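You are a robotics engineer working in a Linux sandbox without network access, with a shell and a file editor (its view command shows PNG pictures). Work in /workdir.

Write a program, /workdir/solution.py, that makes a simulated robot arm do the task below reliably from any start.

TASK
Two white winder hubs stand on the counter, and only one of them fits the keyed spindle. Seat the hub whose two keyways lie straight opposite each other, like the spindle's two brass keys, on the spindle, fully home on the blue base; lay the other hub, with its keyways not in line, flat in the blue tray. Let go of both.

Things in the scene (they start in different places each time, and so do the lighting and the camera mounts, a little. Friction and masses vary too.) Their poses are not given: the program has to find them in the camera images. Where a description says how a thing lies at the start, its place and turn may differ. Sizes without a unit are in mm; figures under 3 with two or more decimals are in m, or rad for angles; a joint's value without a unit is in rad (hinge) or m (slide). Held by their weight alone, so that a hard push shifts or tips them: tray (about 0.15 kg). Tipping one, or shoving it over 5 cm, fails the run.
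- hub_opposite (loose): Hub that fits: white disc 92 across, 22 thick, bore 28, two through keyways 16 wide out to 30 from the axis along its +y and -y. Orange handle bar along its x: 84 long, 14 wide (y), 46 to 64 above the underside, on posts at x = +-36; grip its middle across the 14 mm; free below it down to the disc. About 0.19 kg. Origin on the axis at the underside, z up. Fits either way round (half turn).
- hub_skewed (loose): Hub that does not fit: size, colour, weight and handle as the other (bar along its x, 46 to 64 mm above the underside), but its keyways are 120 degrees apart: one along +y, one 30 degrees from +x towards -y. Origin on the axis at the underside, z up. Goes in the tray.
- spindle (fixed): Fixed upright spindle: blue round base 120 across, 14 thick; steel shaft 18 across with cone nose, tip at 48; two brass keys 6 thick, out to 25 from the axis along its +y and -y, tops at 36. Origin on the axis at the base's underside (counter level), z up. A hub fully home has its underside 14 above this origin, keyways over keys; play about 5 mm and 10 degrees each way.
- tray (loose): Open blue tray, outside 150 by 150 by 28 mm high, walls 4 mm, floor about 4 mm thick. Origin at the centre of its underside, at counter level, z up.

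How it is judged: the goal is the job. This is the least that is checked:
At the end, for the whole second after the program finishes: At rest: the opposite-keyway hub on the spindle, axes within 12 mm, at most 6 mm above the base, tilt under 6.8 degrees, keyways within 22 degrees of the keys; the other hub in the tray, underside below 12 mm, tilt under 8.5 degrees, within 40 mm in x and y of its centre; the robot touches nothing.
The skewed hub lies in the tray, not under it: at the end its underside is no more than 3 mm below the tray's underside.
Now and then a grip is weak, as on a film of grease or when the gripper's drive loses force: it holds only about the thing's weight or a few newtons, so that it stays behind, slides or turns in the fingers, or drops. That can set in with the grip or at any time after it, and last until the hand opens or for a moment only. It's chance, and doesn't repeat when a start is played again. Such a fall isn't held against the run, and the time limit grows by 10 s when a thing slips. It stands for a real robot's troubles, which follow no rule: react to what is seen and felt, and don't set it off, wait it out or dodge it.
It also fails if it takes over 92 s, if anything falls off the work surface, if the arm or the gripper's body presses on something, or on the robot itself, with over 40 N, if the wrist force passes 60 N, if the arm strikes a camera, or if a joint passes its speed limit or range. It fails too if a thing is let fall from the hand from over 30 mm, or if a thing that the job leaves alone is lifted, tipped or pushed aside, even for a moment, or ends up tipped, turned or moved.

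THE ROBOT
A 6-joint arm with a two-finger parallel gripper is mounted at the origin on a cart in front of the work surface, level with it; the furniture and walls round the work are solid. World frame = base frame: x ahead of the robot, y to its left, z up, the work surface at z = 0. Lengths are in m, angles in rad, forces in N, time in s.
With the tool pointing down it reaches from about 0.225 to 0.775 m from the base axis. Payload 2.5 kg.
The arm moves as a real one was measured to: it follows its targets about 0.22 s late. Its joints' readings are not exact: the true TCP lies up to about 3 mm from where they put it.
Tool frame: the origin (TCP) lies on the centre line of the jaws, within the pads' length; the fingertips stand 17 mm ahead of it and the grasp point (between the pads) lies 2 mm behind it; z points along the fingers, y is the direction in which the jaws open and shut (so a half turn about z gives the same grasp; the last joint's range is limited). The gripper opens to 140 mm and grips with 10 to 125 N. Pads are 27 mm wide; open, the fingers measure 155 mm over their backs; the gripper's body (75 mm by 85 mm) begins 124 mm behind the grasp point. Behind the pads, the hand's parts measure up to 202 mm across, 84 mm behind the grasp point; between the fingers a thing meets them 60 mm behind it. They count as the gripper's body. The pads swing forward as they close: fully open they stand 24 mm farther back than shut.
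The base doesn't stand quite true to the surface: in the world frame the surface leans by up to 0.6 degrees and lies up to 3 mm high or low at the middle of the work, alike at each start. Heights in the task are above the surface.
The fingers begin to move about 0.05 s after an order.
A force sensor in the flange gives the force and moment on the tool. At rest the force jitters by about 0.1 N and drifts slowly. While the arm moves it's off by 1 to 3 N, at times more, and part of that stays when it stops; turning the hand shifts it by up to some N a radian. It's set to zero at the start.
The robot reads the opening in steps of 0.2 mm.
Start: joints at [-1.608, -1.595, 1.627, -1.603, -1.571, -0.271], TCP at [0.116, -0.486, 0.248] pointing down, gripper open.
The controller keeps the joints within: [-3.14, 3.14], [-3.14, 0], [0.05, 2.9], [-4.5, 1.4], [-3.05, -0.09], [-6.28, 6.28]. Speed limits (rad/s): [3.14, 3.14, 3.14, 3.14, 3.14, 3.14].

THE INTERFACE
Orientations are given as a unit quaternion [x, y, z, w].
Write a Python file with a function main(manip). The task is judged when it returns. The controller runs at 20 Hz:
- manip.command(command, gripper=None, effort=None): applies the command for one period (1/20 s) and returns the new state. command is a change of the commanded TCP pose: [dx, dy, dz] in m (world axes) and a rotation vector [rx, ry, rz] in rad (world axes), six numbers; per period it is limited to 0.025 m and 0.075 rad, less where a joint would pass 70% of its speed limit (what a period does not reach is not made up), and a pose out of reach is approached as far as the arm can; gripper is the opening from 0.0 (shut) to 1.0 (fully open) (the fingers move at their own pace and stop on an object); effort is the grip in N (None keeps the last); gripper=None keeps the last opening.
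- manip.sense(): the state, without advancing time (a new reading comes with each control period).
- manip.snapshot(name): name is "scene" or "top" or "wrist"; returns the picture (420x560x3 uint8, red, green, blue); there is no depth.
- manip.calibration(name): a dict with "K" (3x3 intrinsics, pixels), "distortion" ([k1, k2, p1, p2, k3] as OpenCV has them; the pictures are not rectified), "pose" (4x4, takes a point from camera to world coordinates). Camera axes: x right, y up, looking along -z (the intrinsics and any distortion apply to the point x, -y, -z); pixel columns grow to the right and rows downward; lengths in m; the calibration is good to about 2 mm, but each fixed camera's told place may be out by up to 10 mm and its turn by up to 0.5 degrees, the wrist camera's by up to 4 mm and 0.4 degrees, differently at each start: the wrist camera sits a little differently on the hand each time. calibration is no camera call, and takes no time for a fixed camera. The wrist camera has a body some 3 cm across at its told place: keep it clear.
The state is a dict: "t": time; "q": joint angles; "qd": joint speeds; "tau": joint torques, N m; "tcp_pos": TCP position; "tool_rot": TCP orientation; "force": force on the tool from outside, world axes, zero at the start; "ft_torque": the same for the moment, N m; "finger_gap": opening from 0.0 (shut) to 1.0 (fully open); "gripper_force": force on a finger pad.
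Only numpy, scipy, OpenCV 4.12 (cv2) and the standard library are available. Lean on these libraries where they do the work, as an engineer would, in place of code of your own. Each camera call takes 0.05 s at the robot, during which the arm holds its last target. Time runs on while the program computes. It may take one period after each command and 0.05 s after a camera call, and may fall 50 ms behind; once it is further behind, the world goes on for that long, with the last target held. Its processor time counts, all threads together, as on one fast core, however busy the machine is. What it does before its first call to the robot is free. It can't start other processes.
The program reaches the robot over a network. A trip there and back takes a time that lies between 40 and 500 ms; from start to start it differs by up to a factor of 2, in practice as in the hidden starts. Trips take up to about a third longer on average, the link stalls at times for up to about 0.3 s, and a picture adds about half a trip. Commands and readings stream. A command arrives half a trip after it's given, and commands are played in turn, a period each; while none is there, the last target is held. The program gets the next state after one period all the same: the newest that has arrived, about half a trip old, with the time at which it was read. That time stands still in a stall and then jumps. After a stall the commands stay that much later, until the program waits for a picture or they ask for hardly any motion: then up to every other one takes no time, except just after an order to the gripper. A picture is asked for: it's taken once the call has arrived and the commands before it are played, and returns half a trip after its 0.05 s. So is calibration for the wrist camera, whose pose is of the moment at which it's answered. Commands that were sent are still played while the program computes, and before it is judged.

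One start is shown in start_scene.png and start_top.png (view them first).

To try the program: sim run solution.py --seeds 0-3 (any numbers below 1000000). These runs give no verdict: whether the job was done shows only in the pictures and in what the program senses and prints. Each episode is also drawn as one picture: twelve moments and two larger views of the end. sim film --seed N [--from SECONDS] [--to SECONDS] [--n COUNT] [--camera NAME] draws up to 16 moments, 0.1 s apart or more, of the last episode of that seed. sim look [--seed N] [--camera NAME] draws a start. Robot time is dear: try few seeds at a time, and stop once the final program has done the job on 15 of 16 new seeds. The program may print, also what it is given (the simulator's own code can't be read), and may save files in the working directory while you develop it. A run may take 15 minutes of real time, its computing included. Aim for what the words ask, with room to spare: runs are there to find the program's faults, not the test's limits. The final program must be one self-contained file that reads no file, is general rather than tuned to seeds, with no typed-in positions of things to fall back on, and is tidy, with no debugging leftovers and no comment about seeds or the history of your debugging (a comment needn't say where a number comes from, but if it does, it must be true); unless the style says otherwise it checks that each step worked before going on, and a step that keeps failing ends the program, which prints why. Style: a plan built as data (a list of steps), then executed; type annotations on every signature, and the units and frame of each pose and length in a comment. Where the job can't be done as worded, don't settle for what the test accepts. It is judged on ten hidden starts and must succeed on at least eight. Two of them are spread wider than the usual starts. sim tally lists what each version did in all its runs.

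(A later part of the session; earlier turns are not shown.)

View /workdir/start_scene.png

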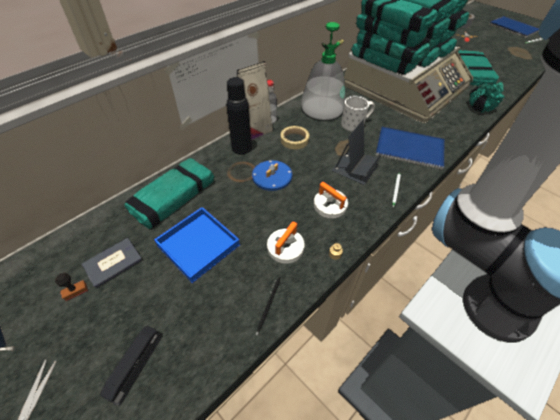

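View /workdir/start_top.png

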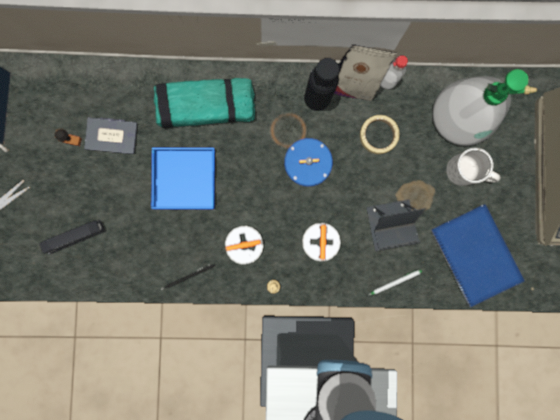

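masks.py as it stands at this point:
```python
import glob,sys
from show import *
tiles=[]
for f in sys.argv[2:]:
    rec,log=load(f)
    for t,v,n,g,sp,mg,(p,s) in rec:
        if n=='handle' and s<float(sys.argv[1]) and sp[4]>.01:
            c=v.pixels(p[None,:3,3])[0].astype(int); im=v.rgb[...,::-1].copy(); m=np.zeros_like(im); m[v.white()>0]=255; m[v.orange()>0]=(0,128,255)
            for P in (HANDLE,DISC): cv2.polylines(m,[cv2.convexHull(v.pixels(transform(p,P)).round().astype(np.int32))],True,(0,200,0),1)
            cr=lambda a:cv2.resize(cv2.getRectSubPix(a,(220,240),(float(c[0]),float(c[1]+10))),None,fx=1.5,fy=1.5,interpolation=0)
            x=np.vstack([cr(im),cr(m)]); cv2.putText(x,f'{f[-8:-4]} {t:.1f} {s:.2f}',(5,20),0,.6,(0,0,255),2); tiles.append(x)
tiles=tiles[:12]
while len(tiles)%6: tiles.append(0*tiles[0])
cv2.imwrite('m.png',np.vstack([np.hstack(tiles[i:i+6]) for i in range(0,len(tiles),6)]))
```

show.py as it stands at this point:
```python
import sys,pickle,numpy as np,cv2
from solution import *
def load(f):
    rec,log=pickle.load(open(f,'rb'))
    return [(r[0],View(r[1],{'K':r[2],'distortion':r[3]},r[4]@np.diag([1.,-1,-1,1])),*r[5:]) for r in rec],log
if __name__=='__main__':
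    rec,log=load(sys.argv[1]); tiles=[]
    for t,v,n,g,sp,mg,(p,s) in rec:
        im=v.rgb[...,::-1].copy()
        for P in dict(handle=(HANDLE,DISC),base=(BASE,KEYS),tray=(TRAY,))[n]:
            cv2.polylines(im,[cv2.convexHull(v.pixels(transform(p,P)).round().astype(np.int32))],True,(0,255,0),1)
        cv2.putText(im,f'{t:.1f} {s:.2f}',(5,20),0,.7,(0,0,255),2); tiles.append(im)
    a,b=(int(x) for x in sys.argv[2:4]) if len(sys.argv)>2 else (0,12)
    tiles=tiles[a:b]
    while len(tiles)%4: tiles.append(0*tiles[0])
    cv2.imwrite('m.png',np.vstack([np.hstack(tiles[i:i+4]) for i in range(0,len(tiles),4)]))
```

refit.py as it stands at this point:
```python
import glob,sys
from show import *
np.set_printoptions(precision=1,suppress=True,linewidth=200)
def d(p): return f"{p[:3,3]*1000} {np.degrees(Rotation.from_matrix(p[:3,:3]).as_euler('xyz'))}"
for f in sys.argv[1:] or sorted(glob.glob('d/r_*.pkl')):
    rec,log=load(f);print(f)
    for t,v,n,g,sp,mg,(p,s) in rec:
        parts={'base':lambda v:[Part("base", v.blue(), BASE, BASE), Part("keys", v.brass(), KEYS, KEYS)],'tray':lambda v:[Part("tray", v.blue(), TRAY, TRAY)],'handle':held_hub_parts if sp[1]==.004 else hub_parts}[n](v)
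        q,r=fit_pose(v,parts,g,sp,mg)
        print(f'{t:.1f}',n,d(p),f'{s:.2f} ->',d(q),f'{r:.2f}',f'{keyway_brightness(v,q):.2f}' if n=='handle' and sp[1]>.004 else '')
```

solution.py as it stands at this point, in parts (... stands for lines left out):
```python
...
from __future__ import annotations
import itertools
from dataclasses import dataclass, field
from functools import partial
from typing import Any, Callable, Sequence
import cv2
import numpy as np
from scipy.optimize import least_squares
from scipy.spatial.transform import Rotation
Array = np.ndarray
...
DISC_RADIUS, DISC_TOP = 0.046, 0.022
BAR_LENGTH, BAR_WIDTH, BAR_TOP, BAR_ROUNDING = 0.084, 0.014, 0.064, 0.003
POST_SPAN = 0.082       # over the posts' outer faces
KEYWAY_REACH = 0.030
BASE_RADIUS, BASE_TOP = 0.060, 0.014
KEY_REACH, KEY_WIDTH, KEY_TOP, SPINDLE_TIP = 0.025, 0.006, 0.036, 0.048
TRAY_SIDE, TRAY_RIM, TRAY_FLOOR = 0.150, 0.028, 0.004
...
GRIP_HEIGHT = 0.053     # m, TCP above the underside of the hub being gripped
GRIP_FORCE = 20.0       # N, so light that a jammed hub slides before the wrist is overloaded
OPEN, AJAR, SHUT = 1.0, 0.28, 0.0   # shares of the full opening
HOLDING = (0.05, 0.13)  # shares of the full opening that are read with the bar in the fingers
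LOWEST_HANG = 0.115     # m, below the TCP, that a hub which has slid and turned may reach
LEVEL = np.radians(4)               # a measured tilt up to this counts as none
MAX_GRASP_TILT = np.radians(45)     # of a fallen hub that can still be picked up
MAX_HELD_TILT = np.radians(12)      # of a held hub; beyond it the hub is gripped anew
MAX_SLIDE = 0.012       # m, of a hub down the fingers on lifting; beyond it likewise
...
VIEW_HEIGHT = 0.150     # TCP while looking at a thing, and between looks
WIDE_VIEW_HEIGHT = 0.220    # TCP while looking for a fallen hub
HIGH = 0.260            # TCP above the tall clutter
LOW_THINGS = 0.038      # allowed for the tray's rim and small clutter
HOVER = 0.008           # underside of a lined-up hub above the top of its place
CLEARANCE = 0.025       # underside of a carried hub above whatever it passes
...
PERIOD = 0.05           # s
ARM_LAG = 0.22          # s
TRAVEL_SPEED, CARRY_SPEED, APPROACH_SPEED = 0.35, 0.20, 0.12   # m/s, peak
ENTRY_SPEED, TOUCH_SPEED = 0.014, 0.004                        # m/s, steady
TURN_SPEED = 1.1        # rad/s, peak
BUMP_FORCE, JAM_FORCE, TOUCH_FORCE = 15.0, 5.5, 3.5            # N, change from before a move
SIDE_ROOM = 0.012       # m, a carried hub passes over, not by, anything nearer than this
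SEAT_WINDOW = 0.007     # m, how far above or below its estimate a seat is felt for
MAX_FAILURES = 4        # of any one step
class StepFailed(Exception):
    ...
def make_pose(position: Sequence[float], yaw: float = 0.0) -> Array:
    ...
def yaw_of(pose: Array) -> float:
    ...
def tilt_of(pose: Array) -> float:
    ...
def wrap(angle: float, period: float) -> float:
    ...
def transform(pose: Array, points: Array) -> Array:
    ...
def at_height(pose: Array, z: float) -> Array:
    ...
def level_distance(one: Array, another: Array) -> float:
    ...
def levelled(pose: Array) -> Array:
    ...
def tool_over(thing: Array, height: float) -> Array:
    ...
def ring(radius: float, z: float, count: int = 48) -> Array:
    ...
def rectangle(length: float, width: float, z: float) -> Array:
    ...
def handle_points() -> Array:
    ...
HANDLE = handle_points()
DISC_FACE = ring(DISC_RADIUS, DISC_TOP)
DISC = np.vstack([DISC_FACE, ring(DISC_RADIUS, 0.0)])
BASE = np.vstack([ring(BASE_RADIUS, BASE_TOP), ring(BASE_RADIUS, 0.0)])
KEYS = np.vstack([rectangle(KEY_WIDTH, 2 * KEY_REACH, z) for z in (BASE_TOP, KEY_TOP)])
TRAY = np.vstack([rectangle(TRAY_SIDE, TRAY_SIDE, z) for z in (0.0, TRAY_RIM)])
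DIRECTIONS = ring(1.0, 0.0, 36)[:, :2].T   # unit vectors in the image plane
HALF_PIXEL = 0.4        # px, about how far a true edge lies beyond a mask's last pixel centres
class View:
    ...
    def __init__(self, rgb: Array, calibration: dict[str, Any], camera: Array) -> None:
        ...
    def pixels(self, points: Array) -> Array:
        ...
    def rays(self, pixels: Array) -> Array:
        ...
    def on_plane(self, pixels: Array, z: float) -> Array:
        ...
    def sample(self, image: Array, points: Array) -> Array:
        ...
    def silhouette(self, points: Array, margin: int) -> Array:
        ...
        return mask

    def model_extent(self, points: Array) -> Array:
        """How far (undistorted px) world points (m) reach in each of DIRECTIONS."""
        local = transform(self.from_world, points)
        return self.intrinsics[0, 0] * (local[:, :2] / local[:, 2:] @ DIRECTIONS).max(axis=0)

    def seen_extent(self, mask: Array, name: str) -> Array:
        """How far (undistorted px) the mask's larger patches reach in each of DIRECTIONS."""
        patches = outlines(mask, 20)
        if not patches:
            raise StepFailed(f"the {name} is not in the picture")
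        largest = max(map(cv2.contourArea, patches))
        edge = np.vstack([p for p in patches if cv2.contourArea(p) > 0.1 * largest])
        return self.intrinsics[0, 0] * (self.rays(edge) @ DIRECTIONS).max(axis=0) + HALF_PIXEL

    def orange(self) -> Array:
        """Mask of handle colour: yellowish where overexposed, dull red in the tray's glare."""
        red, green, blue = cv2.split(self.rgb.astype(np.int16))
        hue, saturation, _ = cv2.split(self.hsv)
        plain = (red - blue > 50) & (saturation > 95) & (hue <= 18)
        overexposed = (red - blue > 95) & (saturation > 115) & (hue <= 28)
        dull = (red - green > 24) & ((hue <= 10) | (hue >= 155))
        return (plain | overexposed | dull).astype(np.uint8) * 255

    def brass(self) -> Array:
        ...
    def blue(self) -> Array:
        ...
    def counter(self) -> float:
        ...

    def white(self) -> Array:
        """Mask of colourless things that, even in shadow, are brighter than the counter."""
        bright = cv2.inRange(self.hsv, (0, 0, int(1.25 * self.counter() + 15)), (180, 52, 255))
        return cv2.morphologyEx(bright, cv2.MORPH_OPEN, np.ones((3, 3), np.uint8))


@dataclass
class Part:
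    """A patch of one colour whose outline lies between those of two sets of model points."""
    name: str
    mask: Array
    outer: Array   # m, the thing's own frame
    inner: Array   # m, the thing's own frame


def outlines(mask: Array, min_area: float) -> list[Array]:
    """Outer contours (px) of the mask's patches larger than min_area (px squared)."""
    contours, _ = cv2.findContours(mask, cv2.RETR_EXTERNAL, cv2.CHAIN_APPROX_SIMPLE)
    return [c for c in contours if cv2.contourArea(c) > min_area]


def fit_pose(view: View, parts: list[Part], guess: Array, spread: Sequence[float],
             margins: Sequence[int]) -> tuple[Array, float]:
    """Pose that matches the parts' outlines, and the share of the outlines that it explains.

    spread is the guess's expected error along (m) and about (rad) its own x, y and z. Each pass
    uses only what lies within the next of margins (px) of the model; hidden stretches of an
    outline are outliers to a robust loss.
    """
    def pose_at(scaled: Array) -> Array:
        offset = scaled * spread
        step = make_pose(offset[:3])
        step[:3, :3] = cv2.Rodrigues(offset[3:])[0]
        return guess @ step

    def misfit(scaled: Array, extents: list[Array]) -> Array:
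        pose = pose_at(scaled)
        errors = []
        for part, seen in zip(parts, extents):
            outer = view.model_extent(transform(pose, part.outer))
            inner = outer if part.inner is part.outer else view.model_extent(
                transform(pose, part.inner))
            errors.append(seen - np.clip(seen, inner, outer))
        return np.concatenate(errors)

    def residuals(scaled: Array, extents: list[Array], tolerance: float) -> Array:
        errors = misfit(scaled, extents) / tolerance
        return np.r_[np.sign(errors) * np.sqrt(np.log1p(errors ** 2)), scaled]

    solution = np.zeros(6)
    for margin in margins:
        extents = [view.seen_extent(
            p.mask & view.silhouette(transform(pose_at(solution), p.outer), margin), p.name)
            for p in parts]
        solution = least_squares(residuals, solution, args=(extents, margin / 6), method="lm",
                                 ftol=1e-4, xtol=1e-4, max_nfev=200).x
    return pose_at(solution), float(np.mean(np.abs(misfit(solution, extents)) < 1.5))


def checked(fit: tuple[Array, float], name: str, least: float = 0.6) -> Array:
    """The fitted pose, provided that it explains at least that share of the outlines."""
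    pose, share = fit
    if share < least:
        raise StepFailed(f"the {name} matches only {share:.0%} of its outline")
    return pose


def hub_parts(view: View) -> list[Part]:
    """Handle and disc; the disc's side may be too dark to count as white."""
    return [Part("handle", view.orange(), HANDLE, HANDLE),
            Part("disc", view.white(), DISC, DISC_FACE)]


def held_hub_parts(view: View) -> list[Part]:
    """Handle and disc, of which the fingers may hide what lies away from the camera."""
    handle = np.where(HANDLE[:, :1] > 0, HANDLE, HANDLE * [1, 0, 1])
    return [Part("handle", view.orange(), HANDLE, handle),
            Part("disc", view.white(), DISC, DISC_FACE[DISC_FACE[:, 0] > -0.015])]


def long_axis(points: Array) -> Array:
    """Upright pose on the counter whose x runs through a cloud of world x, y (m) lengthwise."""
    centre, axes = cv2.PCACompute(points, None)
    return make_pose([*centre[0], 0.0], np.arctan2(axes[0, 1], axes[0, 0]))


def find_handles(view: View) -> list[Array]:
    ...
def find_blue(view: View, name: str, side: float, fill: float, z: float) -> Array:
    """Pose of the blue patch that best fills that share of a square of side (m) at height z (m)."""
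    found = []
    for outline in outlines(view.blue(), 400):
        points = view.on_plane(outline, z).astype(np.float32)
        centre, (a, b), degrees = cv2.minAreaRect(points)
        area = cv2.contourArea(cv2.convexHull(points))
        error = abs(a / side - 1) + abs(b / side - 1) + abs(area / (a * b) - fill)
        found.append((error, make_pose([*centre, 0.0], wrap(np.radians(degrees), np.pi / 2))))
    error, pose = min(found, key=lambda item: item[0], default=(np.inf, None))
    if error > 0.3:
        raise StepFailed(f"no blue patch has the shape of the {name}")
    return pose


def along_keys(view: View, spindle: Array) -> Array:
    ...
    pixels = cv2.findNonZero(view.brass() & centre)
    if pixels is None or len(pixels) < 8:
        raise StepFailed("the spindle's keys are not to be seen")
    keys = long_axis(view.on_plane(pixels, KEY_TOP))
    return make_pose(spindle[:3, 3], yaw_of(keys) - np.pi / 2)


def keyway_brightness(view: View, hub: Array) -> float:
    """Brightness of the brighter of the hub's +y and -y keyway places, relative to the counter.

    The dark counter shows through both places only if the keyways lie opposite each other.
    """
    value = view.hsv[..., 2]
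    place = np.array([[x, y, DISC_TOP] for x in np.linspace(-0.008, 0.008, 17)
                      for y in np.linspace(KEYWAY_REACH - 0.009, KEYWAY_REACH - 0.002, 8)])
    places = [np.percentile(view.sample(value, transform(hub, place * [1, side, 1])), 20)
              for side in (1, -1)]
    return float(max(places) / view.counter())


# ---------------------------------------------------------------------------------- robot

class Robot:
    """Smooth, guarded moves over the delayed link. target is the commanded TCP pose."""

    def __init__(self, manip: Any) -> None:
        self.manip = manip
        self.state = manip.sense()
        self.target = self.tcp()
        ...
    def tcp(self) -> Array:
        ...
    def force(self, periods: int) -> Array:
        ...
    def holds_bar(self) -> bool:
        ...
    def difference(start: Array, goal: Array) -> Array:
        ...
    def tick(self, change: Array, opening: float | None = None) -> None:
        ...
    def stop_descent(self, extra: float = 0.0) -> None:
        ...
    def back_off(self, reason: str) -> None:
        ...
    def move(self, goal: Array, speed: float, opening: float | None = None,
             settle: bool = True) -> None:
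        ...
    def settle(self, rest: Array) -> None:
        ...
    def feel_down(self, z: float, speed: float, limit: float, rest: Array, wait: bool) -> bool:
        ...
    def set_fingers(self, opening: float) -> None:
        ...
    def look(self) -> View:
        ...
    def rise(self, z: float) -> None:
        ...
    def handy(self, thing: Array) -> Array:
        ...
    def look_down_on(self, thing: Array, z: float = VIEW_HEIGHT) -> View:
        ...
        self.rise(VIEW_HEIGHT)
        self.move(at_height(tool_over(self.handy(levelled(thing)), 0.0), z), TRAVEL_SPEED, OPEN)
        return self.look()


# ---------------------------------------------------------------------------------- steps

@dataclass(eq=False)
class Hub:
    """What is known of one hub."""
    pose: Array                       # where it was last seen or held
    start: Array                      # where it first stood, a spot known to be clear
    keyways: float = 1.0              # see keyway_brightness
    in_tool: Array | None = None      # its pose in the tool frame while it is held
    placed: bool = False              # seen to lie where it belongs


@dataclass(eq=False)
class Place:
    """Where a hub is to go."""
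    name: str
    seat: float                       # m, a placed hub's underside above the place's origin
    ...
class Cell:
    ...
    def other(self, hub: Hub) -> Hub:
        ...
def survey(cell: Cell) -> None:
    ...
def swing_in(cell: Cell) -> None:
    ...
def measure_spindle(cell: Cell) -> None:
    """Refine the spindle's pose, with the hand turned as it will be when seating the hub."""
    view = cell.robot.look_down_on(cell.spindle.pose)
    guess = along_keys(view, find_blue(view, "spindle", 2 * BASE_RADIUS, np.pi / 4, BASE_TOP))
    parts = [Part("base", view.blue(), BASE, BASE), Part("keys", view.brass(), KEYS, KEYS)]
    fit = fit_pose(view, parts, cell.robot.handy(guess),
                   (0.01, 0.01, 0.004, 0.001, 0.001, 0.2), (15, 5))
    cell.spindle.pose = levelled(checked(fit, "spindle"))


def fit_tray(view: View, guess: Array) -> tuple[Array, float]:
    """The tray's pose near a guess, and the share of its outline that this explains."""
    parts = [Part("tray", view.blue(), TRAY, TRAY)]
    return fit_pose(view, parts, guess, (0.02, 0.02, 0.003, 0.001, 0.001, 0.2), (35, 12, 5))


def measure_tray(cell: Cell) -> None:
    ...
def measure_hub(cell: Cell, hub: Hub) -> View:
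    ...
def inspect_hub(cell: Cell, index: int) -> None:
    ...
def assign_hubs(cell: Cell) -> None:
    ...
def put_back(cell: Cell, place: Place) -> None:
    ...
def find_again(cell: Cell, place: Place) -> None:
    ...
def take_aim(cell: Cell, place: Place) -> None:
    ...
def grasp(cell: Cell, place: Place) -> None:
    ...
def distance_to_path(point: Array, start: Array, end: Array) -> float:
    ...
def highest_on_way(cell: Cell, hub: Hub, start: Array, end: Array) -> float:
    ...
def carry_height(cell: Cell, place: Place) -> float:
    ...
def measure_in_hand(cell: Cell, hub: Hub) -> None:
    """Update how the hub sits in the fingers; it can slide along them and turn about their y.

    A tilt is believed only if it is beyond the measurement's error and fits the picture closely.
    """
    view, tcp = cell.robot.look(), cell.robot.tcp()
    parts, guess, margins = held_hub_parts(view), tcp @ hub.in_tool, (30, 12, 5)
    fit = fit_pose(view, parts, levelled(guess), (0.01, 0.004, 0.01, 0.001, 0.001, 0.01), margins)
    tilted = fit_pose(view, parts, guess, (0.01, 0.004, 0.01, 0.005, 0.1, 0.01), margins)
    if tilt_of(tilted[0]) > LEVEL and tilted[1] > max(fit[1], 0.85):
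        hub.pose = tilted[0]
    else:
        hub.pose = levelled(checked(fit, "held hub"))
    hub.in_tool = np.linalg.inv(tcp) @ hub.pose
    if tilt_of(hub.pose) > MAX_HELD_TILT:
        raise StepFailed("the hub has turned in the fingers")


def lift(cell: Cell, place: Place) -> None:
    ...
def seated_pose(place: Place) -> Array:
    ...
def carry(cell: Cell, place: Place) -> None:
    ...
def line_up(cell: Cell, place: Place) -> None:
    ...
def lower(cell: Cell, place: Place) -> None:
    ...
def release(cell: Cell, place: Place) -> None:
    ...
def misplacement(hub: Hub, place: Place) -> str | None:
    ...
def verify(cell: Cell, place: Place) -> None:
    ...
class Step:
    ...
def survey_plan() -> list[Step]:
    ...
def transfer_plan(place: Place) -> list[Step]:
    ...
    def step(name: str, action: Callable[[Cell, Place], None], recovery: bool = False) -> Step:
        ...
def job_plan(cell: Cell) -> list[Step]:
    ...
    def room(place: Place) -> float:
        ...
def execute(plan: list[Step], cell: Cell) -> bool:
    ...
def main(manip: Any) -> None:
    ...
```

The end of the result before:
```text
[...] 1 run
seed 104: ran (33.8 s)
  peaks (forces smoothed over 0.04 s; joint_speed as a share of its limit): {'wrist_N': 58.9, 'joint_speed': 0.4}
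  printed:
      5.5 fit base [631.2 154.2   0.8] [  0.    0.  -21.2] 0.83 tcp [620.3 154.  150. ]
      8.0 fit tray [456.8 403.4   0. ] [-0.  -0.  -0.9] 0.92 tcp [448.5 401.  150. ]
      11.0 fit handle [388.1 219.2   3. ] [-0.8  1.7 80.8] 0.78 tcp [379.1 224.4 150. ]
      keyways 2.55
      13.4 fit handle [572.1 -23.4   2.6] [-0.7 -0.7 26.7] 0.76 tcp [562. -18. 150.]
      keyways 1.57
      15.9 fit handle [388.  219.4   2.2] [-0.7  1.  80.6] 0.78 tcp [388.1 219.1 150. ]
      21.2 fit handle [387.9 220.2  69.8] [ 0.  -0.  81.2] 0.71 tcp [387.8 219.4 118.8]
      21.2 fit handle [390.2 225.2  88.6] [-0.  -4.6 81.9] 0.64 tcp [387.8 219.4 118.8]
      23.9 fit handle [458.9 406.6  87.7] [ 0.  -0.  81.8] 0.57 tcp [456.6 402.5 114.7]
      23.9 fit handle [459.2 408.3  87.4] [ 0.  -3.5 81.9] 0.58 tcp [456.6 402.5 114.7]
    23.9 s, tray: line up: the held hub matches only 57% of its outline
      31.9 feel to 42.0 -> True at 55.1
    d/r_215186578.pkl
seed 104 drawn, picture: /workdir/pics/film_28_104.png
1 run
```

```bash
cd /workdir; python3 masks.py 0.8 d/r_215113786.pkl d/r_215146379.pkl d/r_215186578.pkl; python3 - <<'E'
import pickle,numpy as np
np.set_printoptions(precision=1,suppress=True,linewidth=200)
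rec,log=pickle.load(open('d/r_215186578.pkl','rb'))
for p,s in log:
    if 31.5<s['t']<32.6: print(round(s['t'],2),round(p[2]*1000,1),round(s['tcp_pos'][2]*1000,1),s['force'],round(s['finger_gap'],3),round(s['gripper_force'],1))
E
```

View /workdir/m.png

```text
31.54 53.6 59.4 [-3.4  1.3 -2.4] 0.094 20.6
31.59 52.9 58.7 [-3.7  0.9 -2.1] 0.094 20.6
31.65 52.2 57.8 [-3.3  1.1 -2. ] 0.094 20.6
31.69 51.5 57.3 [-3.5  1.4 -2.3] 0.094 20.6
31.75 50.8 56.4 [-3.2  1.3 -2.3] 0.094 20.6
31.79 50.1 55.9 [-3.4  1.3 -2.1] 0.094 20.6
31.85 49.4 55.2 [-8.  0. 14.] 0.094 22.3
31.89 58.3 55.1 [-12.   -0.8  25.2] 0.094 23.5
31.94 58.3 55.0 [-16.3  -1.8  38.8] 0.094 24.9
31.99 58.3 54.9 [-20.9  -2.8  52.2] 0.094 26.3
32.05 58.3 54.7 [-22.4  -2.9  54.4] 0.094 26.5
32.09 58.3 54.2 [-23.   -2.9  57.2] 0.094 27.1
32.14 58.3 54.0 [-19.5  -1.8  48.1] 0.094 26.4
32.19 58.3 53.8 [-4.   1.7 -0.4] 0.151 0.0
32.24 58.3 54.4 [-3.9  1.3  0.2] 0.239 0.0
32.29 58.3 55.4 [-4.1  1.3  0.4] 0.279 0.0
```

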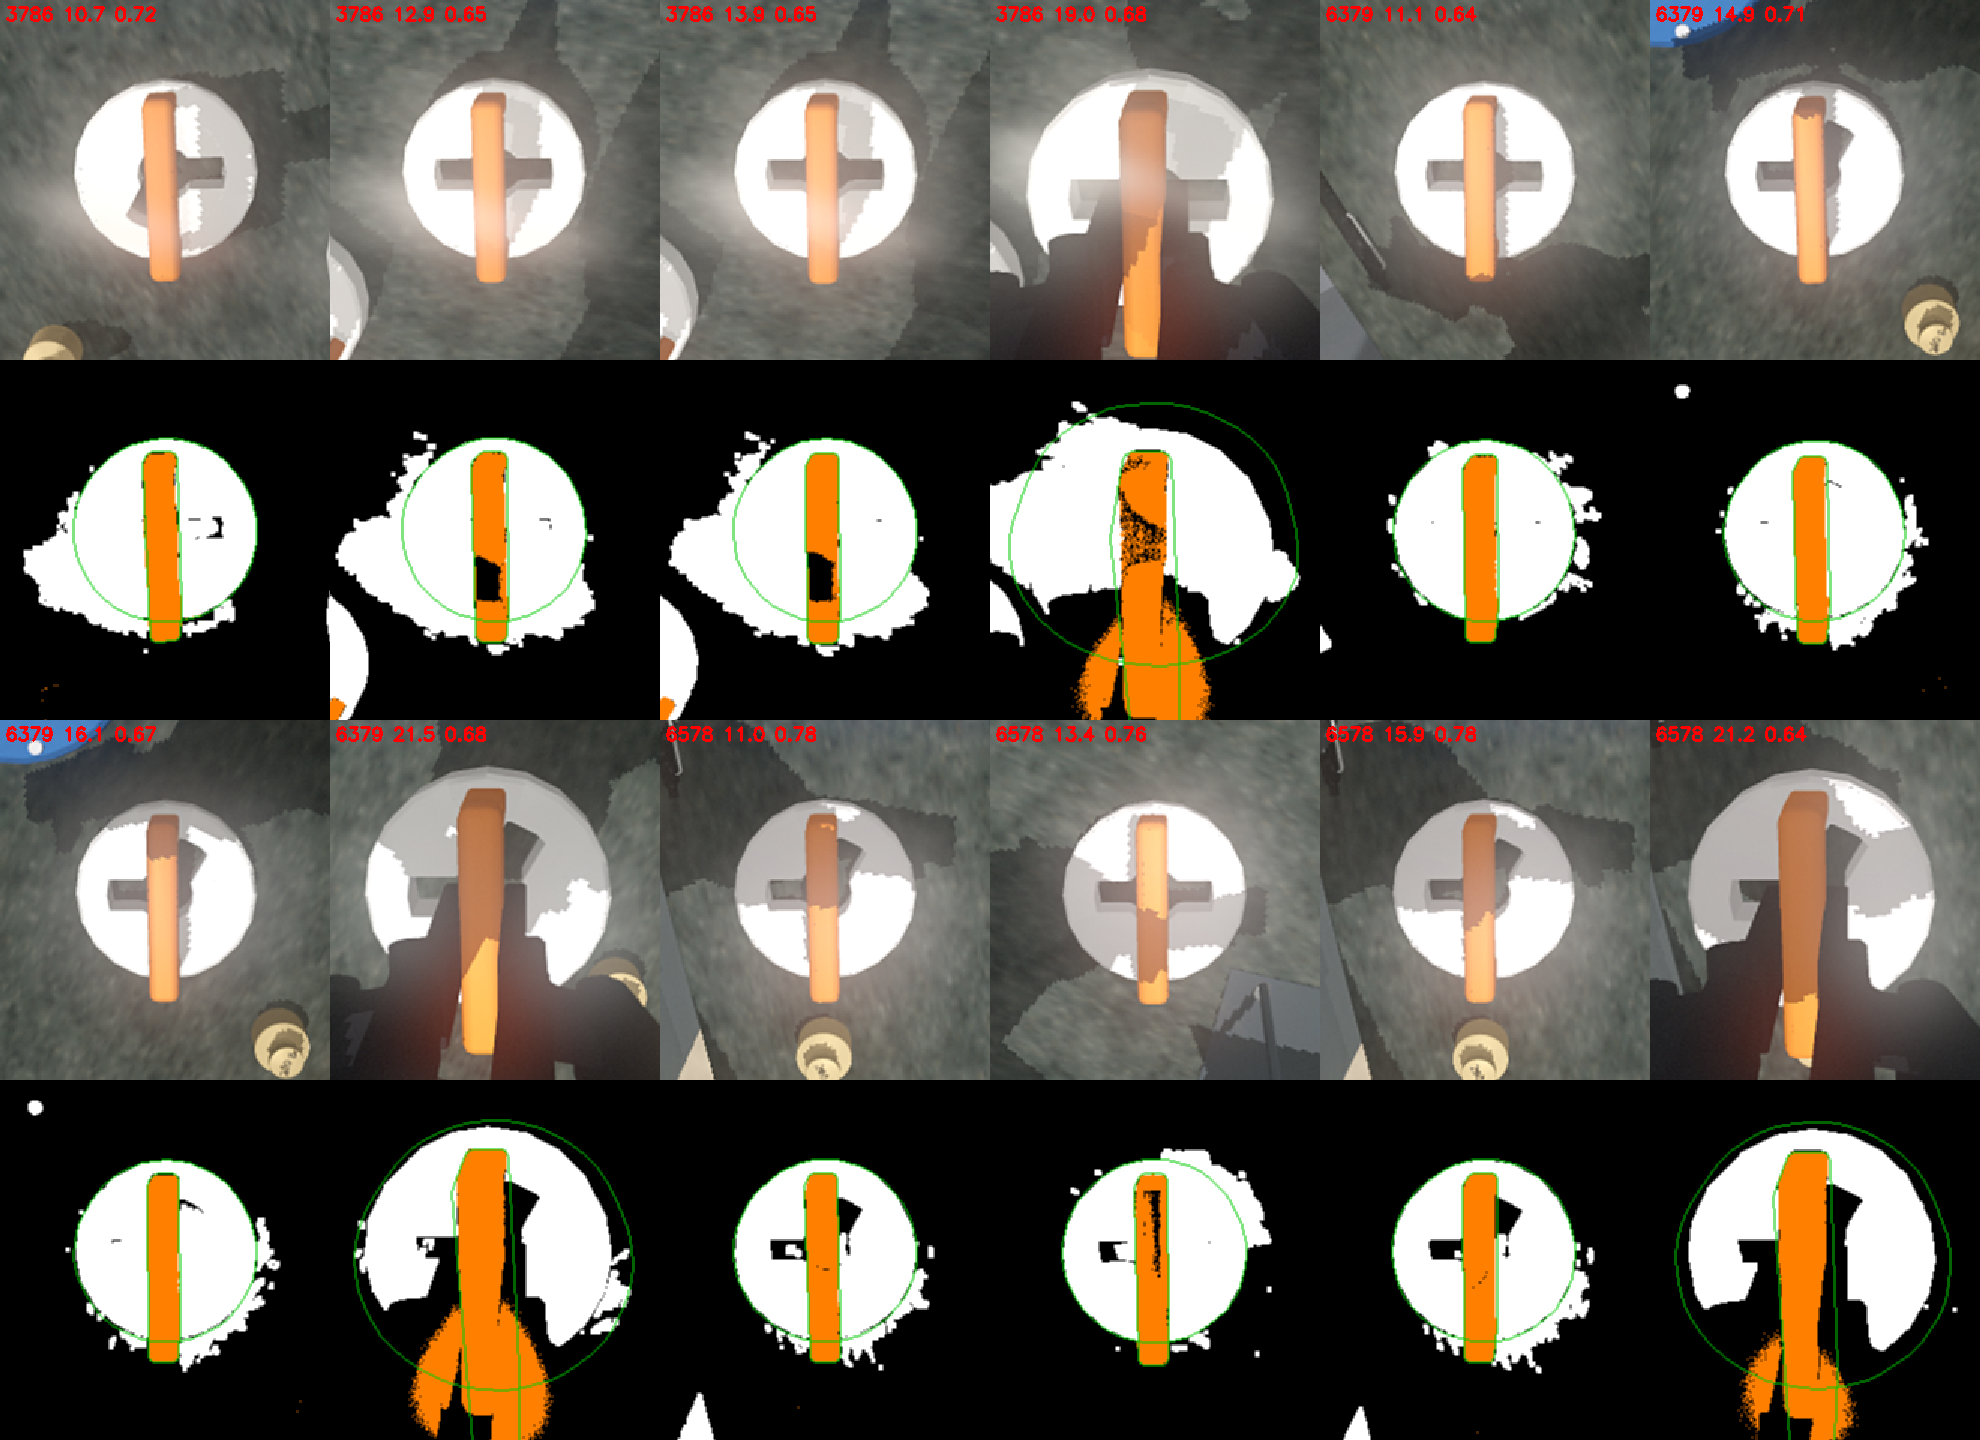

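```bash
cd /workdir; python3 - <<'E'
import re
s=open('solution.py').read()
def rep(a,b,n=1):
    global s
    assert s.count(a)==n,a
    s=s.replace(a,b)
def between(a,b,new):
    global s
    i=s.index(a); j=s.index(b,i); s=s[:i]+new+s[j:]
between('    def seen_extent','    def orange','''    def seen_extent(self, rim: Array, name: str) -> Array:
        """How far (undistorted px) a mask, specks apart, reaches in each of DIRECTIONS."""
        contours, _ = cv2.findContours(rim, cv2.RETR_EXTERNAL, cv2.CHAIN_APPROX_NONE)
        stretches = [contour for contour in contours if len(contour) >= 20]
        if not stretches:
            raise StepFailed(f"the {name} is not in the picture")
        reach = (self.rays(np.vstack(stretches)) @ DIRECTIONS).max(axis=0)
        return self.intrinsics[0, 0] * reach + HALF_PIXEL

    def rim(self, mask: Array, weights: Sequence[float], step: float) -> Array:
        """The mask's pixels on the high side of a sharp step in a weighted sum of R, G and B.

        Glare spills a colour beyond its thing, but smoothly, so it makes no such rim.
        """
        channel = cv2.transform(self.rgb.astype(np.float32), np.array([weights], np.float32))
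        window = np.ones((5, 5), np.uint8)
        high, low = cv2.dilate(channel, window), cv2.erode(channel, window)
        return mask * ((high - low > step) & (2 * channel > high + low))

''')
rep("(hue <= 10) | (hue >= 155)","(hue <= 13) | (hue >= 155)")
rep("dull red in the tray's glare","dull red or pink in glare")
between('@dataclass\nclass Part','def fit_pose','''@dataclass
class Part:
    """A patch of one colour whose outline lies between those of two sets of model points."""
    name: str
    rim: Array     # mask of its outline in the picture
    outer: Array   # m, the thing's own frame
    inner: Array   # m, the thing's own frame


''')
rep("p.mask & view","p.rim & view")
between('def hub_parts','def long_axis','''def hub_parts(view: View, held: bool = False) -> list[Part]:
    """Handle and disc. The disc's side may not show, and fingers may hide a held hub's far half."""
    handle = np.where(HANDLE[:, :1] > 0, HANDLE, HANDLE * [1, 0, 1]) if held else HANDLE
    face = DISC_FACE[DISC_FACE[:, 0] > -0.015] if held else DISC_FACE
    return [Part("handle", view.rim(view.orange(), (2, -1, -1), 45), HANDLE, handle),
            Part("disc", view.rim(view.white(), (1, 0, 0), 35), DISC, face)]


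def spindle_parts(view: View) -> list[Part]:
    """Base and keys."""
    return [Part("base", view.rim(view.blue(), (-1, 0, 1), 30), BASE, BASE),
            Part("keys", view.rim(view.brass(), (1, 0, -1), 45), KEYS, KEYS)]


def tray_parts(view: View) -> list[Part]:
    """The tray as a whole."""
    return [Part("tray", view.rim(view.blue(), (-1, 0, 1), 30), TRAY, TRAY)]


''')
rep('''    for outline in outlines(view.blue(), 400):
''','''    for outline in cv2.findContours(view.blue(), cv2.RETR_EXTERNAL, cv2.CHAIN_APPROX_SIMPLE)[0]:
        if cv2.contourArea(outline) < 400:
            continue
''')
between('def keyway_brightness','# -----','''def keyway_brightness(view: View, hub: Array) -> float:
    """Brightness of the brighter of the hub's +y and -y keyway places, relative to the face by it.

    The dark counter shows through both places only if the keyways lie opposite each other.
    """
    def darkest(xs: tuple[float, float], side: int) -> float:
        """Low percentile of the brightness between two x (m, hub frame), at the keyway's end."""
        patch = np.array([[x, side * y, DISC_TOP] for x in np.linspace(*xs, 12)
                          for y in np.linspace(KEYWAY_REACH - 0.008, KEYWAY_REACH - 0.002, 7)])
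        return np.percentile(view.sample(view.hsv[..., 2], transform(hub, patch)), 20)

    return float(max(darkest((-0.007, 0.007), side)
                     / min(darkest((0.0105, 0.014), side), darkest((-0.014, -0.0105), side))
                     for side in (1, -1)))


''')
rep('''    parts = [Part("base", view.blue(), BASE, BASE), Part("keys", view.brass(), KEYS, KEYS)]
    fit = fit_pose(view, parts, cell''','''    fit = fit_pose(view, spindle_parts(view), cell''')
rep('''    parts = [Part("tray", view.blue(), TRAY, TRAY)]
    return fit_pose(view, parts, guess, (0.02, 0.02, 0.003, 0.001, 0.001, 0.2), (35, 12, 5))''','''    return fit_pose(view, tray_parts(view), guess,
                    (0.02, 0.02, 0.003, 0.001, 0.001, 0.2), (35, 12, 5))''')
rep("held_hub_parts(view)","hub_parts(view, held=True)")
open('solution.py','w').write(s)
E
cat > refit.py <<'E'
import glob,sys,time
from show import *
np.set_printoptions(precision=1,suppress=True,linewidth=200)
def d(p): return f"{p[:3,3]*1000} {np.degrees(Rotation.from_matrix(p[:3,:3]).as_euler('xyz'))}"
for f in sys.argv[1:] or sorted(glob.glob('d/r_*.pkl')):
    rec,log=load(f);print(f);k=[]
    for t,v,n,g,sp,mg,(p,s) in rec:
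        t0=time.process_time()
        parts={'base':spindle_parts,'tray':tray_parts,'handle':lambda v:hub_parts(v,sp[1]==.004)}[n](v)
        q,r=fit_pose(v,parts,g,sp,mg); dt=time.process_time()-t0
        if n=='handle' and sp[1]>.004 and t<18: k.append(round(keyway_brightness(v,q),2))
        if r<.85 or s<.8 or np.abs(q-p)[:3,3].max()>.0015 or dt>.1: print(f'  {t:.1f}',n,'H' if sp[1]==.004 else ' ',d(p),f'{s:.2f} ->',d(q),f'{r:.2f} {dt:.2f}')
    print('  keyways',k)
E
python3 refit.py
```

```text
d/r_213903194.pkl
  11.0 handle   [447.2 186.1   1.9] [-1.5  0.1 35.3] 0.65 -> [446.5 186.1  -0.3] [-0.4 -0.6 34.4] 1.00 0.02
  17.7 handle H [445.3 190.4  55.2] [ -0.1 -12.   35.8] 0.68 -> [445.4 188.   61.7] [-0.1  0.2 35.6] 0.90 0.02
  22.8 handle H [483.5 464.8  32.7] [ -0.3 -17.7  36.1] 0.76 -> [481.8 461.   36.7] [-0.1  1.8 35.6] 1.00 0.02
  keyways [1.03, 0.55]
d/r_213915344.pkl
  keyways [1.53, 0.22]
d/r_214031082.pkl
  keyways [1.0, 0.27]
d/r_214031749.pkl
  keyways [1.02, 0.54]
d/r_214040278.pkl
  keyways [1.0, 0.3]
d/r_214041556.pkl
  31.2 handle   [615.   64.3  11.3] [  0.1  -0.5 -23.3] 0.85 -> [615.1  64.1  11.8] [ -0.2  -0.4 -23. ] 0.85 0.02
  41.6 handle H [426.3 452.5  57.7] [ 0.  -0.  38.1] 0.79 -> [426.7 452.8  58.3] [ 0.  -0.  38.2] 1.00 0.02
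  41.6 handle H [427.6 454.9  56.6] [ -0.4 -13.4  39.1] 0.72 -> [427.3 453.3  58. ] [-0.  -1.6 38.2] 1.00 0.02
  keyways [0.5, 1.0]
d/r_214125684.pkl
  keyways []
d/r_214193988.pkl
  5.6 base   [650.9  39.2  -1.1] [  0.    0.  -12.5] 0.83 -> [650.8  39.2  -1.6] [  0.    0.  -12.5] 0.83 0.02
  68.3 handle   [651.6  39.3  13.3] [  0.1  -1.  -12.5] 0.86 -> [651.3  39.4  12.7] [  0.1  -0.8 -12.6] 0.85 0.02
  keyways [1.13, 0.25, 1.14]
d/r_214423343.pkl
  5.3 base   [603.6 141.7   0.7] [ -0.    0.  -23.7] 0.82 -> [603.5 141.8   0.3] [ -0.    0.  -23.7] 0.83 0.01
  9.9 handle   [396.4 235.8   1.3] [ -0.1  -0.8 -55.7] 0.99 -> [396.1 236.3  -0.6] [ -0.2  -0.6 -55.5] 0.99 0.02
  16.0 handle   [396.4 236.    1.4] [ -0.1  -0.8 -55.7] 1.00 -> [396.4 236.4  -0.3] [  0.1  -1.1 -55.8] 0.99 0.02
  keyways [1.0, 0.28, 1.0]
d/r_214491128.pkl
  keyways [1.0, 0.3, 1.0]
d/r_214580318.pkl
  24.4 handle   [589.   54.4   9.4] [-12.7  -3.9  34.6] 0.78 -> [587.7  55.6   9. ] [-10.4  -3.2  34.4] 0.92 0.02
  keyways [1.2, 0.33, 0.34]
d/r_214667462.pkl
  5.6 base   [650.9  39.2  -1.1] [  0.    0.  -12.5] 0.83 -> [650.8  39.2  -1.6] [  0.    0.  -12.5] 0.83 0.01
  37.2 handle H [643.3  40.5  38.1] [  0.   -0.  -12.3] 0.51 -> [657.1  35.3  63.4] [ -0.   -0.  -12.5] 0.43 0.02
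  37.2 handle H [651.6  38.2  37.9] [ -0.3 -33.1 -12.2] 0.94 -> [666.4  33.   64.7] [  0.1 -21.  -12.7] 0.58 0.03
  68.2 handle   [651.4  39.2  12.9] [ -0.1  -1.  -12.5] 0.85 -> [651.3  39.3  12.6] [  0.   -0.8 -12.5] 0.85 0.02
  keyways [1.13, 0.25, 1.14]
d/r_214783436.pkl
  5.6 base   [650.9  39.2  -1.1] [  0.    0.  -12.5] 0.83 -> [650.8  39.2  -1.6] [  0.    0.  -12.5] 0.83 0.01
  36.8 handle H [642.5  40.6  37.5] [ -0.   -0.  -12.3] 0.54 -> [657.2  35.2  64.4] [ -0.   -0.  -12.5] 0.40 0.02
  36.8 handle H [651.1  38.5  37.7] [ -0.3 -33.2 -12.1] 0.97 -> [665.3  33.2  64.2] [  0.1 -19.6 -12.7] 0.56 0.03
  59.5 handle   [651.5  39.2  13.2] [ -0.   -0.9 -12.5] 0.85 -> [651.3  39.4  12.6] [  0.1  -0.6 -12.5] 0.85 0.02
  keyways [1.13, 0.25, 1.14]
d/r_215113786.pkl
  5.9 base   [709.5  97.6   2.2] [ 0.   0.  -1.7] 0.83 -> [709.3  97.7   1.6] [ 0.   0.  -1.8] 0.83 0.01
  10.7 handle   [450.  203.9   3. ] [ 0.5  0.7 63.5] 0.72 -> [450.4 204.    0.8] [-0.1 -0.4 63.6] 0.99 0.02
  12.9 handle   [544.4  98.8   3.8] [0.3 0.5 9.4] 0.65 -> [544.6  98.9   1.6] [ 0.2 -0.7  9.6] 0.99 0.02
  13.9 handle   [544.4  99.1   4. ] [0.3 0.6 9.4] 0.65 -> [544.6  99.1   1.8] [ 0.1 -0.6  9.6] 0.99 0.01
  19.0 handle H [548.4  97.6  97.6] [ 0.  -0.  10.6] 0.51 -> [547.3  99.   92.9] [0.  0.  8.9] 0.67 0.03
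  19.0 handle H [561.4  98.9 108. ] [ -0.2 -19.2  10.8] 0.68 -> [546.8  98.5  92.3] [0.2 0.9 9.6] 0.68 0.03
  keyways [1.0, 0.62, 0.67]
d/r_215146379.pkl
  5.7 base   [563.   14.4  -2.1] [-0.   0.  -7.6] 0.83 -> [562.7  14.7  -3. ] [-0.   0.  -7.8] 0.83 0.01
  8.6 tray   [539.4 472.5  -1.9] [ 0.  -0.   7.3] 0.81 -> [538.6 473.3  -3.6] [ 0.  -0.   7.1] 0.86 0.01
  11.1 handle   [410.3 290.   -1.9] [ 0.6 -0.2 60.4] 0.64 -> [410.5 289.5  -4.1] [ 0.1 -0.1 60.5] 0.99 0.02
  14.9 handle   [442.4  95.1   0.9] [  0.4   1.2 -62.5] 0.71 -> [442.7  94.8  -2.3] [  0.2  -0.7 -62.3] 1.00 0.02
  16.1 handle   [442.8  95.5   1.1] [  0.8   1.2 -62.6] 0.67 -> [442.8  95.1  -2.4] [  0.3  -0.8 -62.4] 1.00 0.01
  21.5 handle H [442.2  90.9 110. ] [  0.   -0.  -61.1] 0.53 -> [443.6  92.8 101.1] [  0.   -0.  -62.4] 0.64 0.04
  21.5 handle H [443.2  88.6 112. ] [ -0.   -3.6 -60.2] 0.68 -> [444.5  91.4  98.8] [ -0.1  -3.9 -62.6] 0.65 0.03
  keyways [0.59, 1.0, 1.0]
d/r_215186578.pkl
  5.5 base   [631.2 154.2   0.8] [  0.    0.  -21.2] 0.83 -> [631.2 154.2   0.6] [  0.   -0.  -21.2] 0.83 0.01
  11.0 handle   [388.1 219.2   3. ] [-0.8  1.7 80.8] 0.78 -> [387.9 219.8   0. ] [-0.7 -0.4 80.8] 1.00 0.02
  13.4 handle   [572.1 -23.4   2.6] [-0.7 -0.7 26.7] 0.76 -> [571.9 -23.2   1.5] [-0.4 -0.7 26.6] 1.00 0.02
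  15.9 handle   [388.  219.4   2.2] [-0.7  1.  80.6] 0.78 -> [387.8 219.8   0.2] [-0.5 -0.3 80.7] 0.99 0.02
  21.2 handle H [387.9 220.2  69.8] [ 0.  -0.  81.2] 0.71 -> [387.2 219.8  64.6] [-0.  -0.  80.8] 0.97 0.02
  21.2 handle H [390.2 225.2  88.6] [-0.  -4.6 81.9] 0.64 -> [387.4 220.2  64.4] [-0.2 -0.8 80.8] 0.97 0.02
  23.9 handle H [458.9 406.6  87.7] [ 0.  -0.  81.8] 0.57 -> [455.9 403.   60.4] [-0.  -0.  80.8] 0.97 0.02
  23.9 handle H [459.2 408.3  87.4] [ 0.  -3.5 81.9] 0.58 -> [456.  403.3  60.2] [-0.1 -0.8 80.9] 0.97 0.02
  keyways [1.31, 0.75, 1.31]
```

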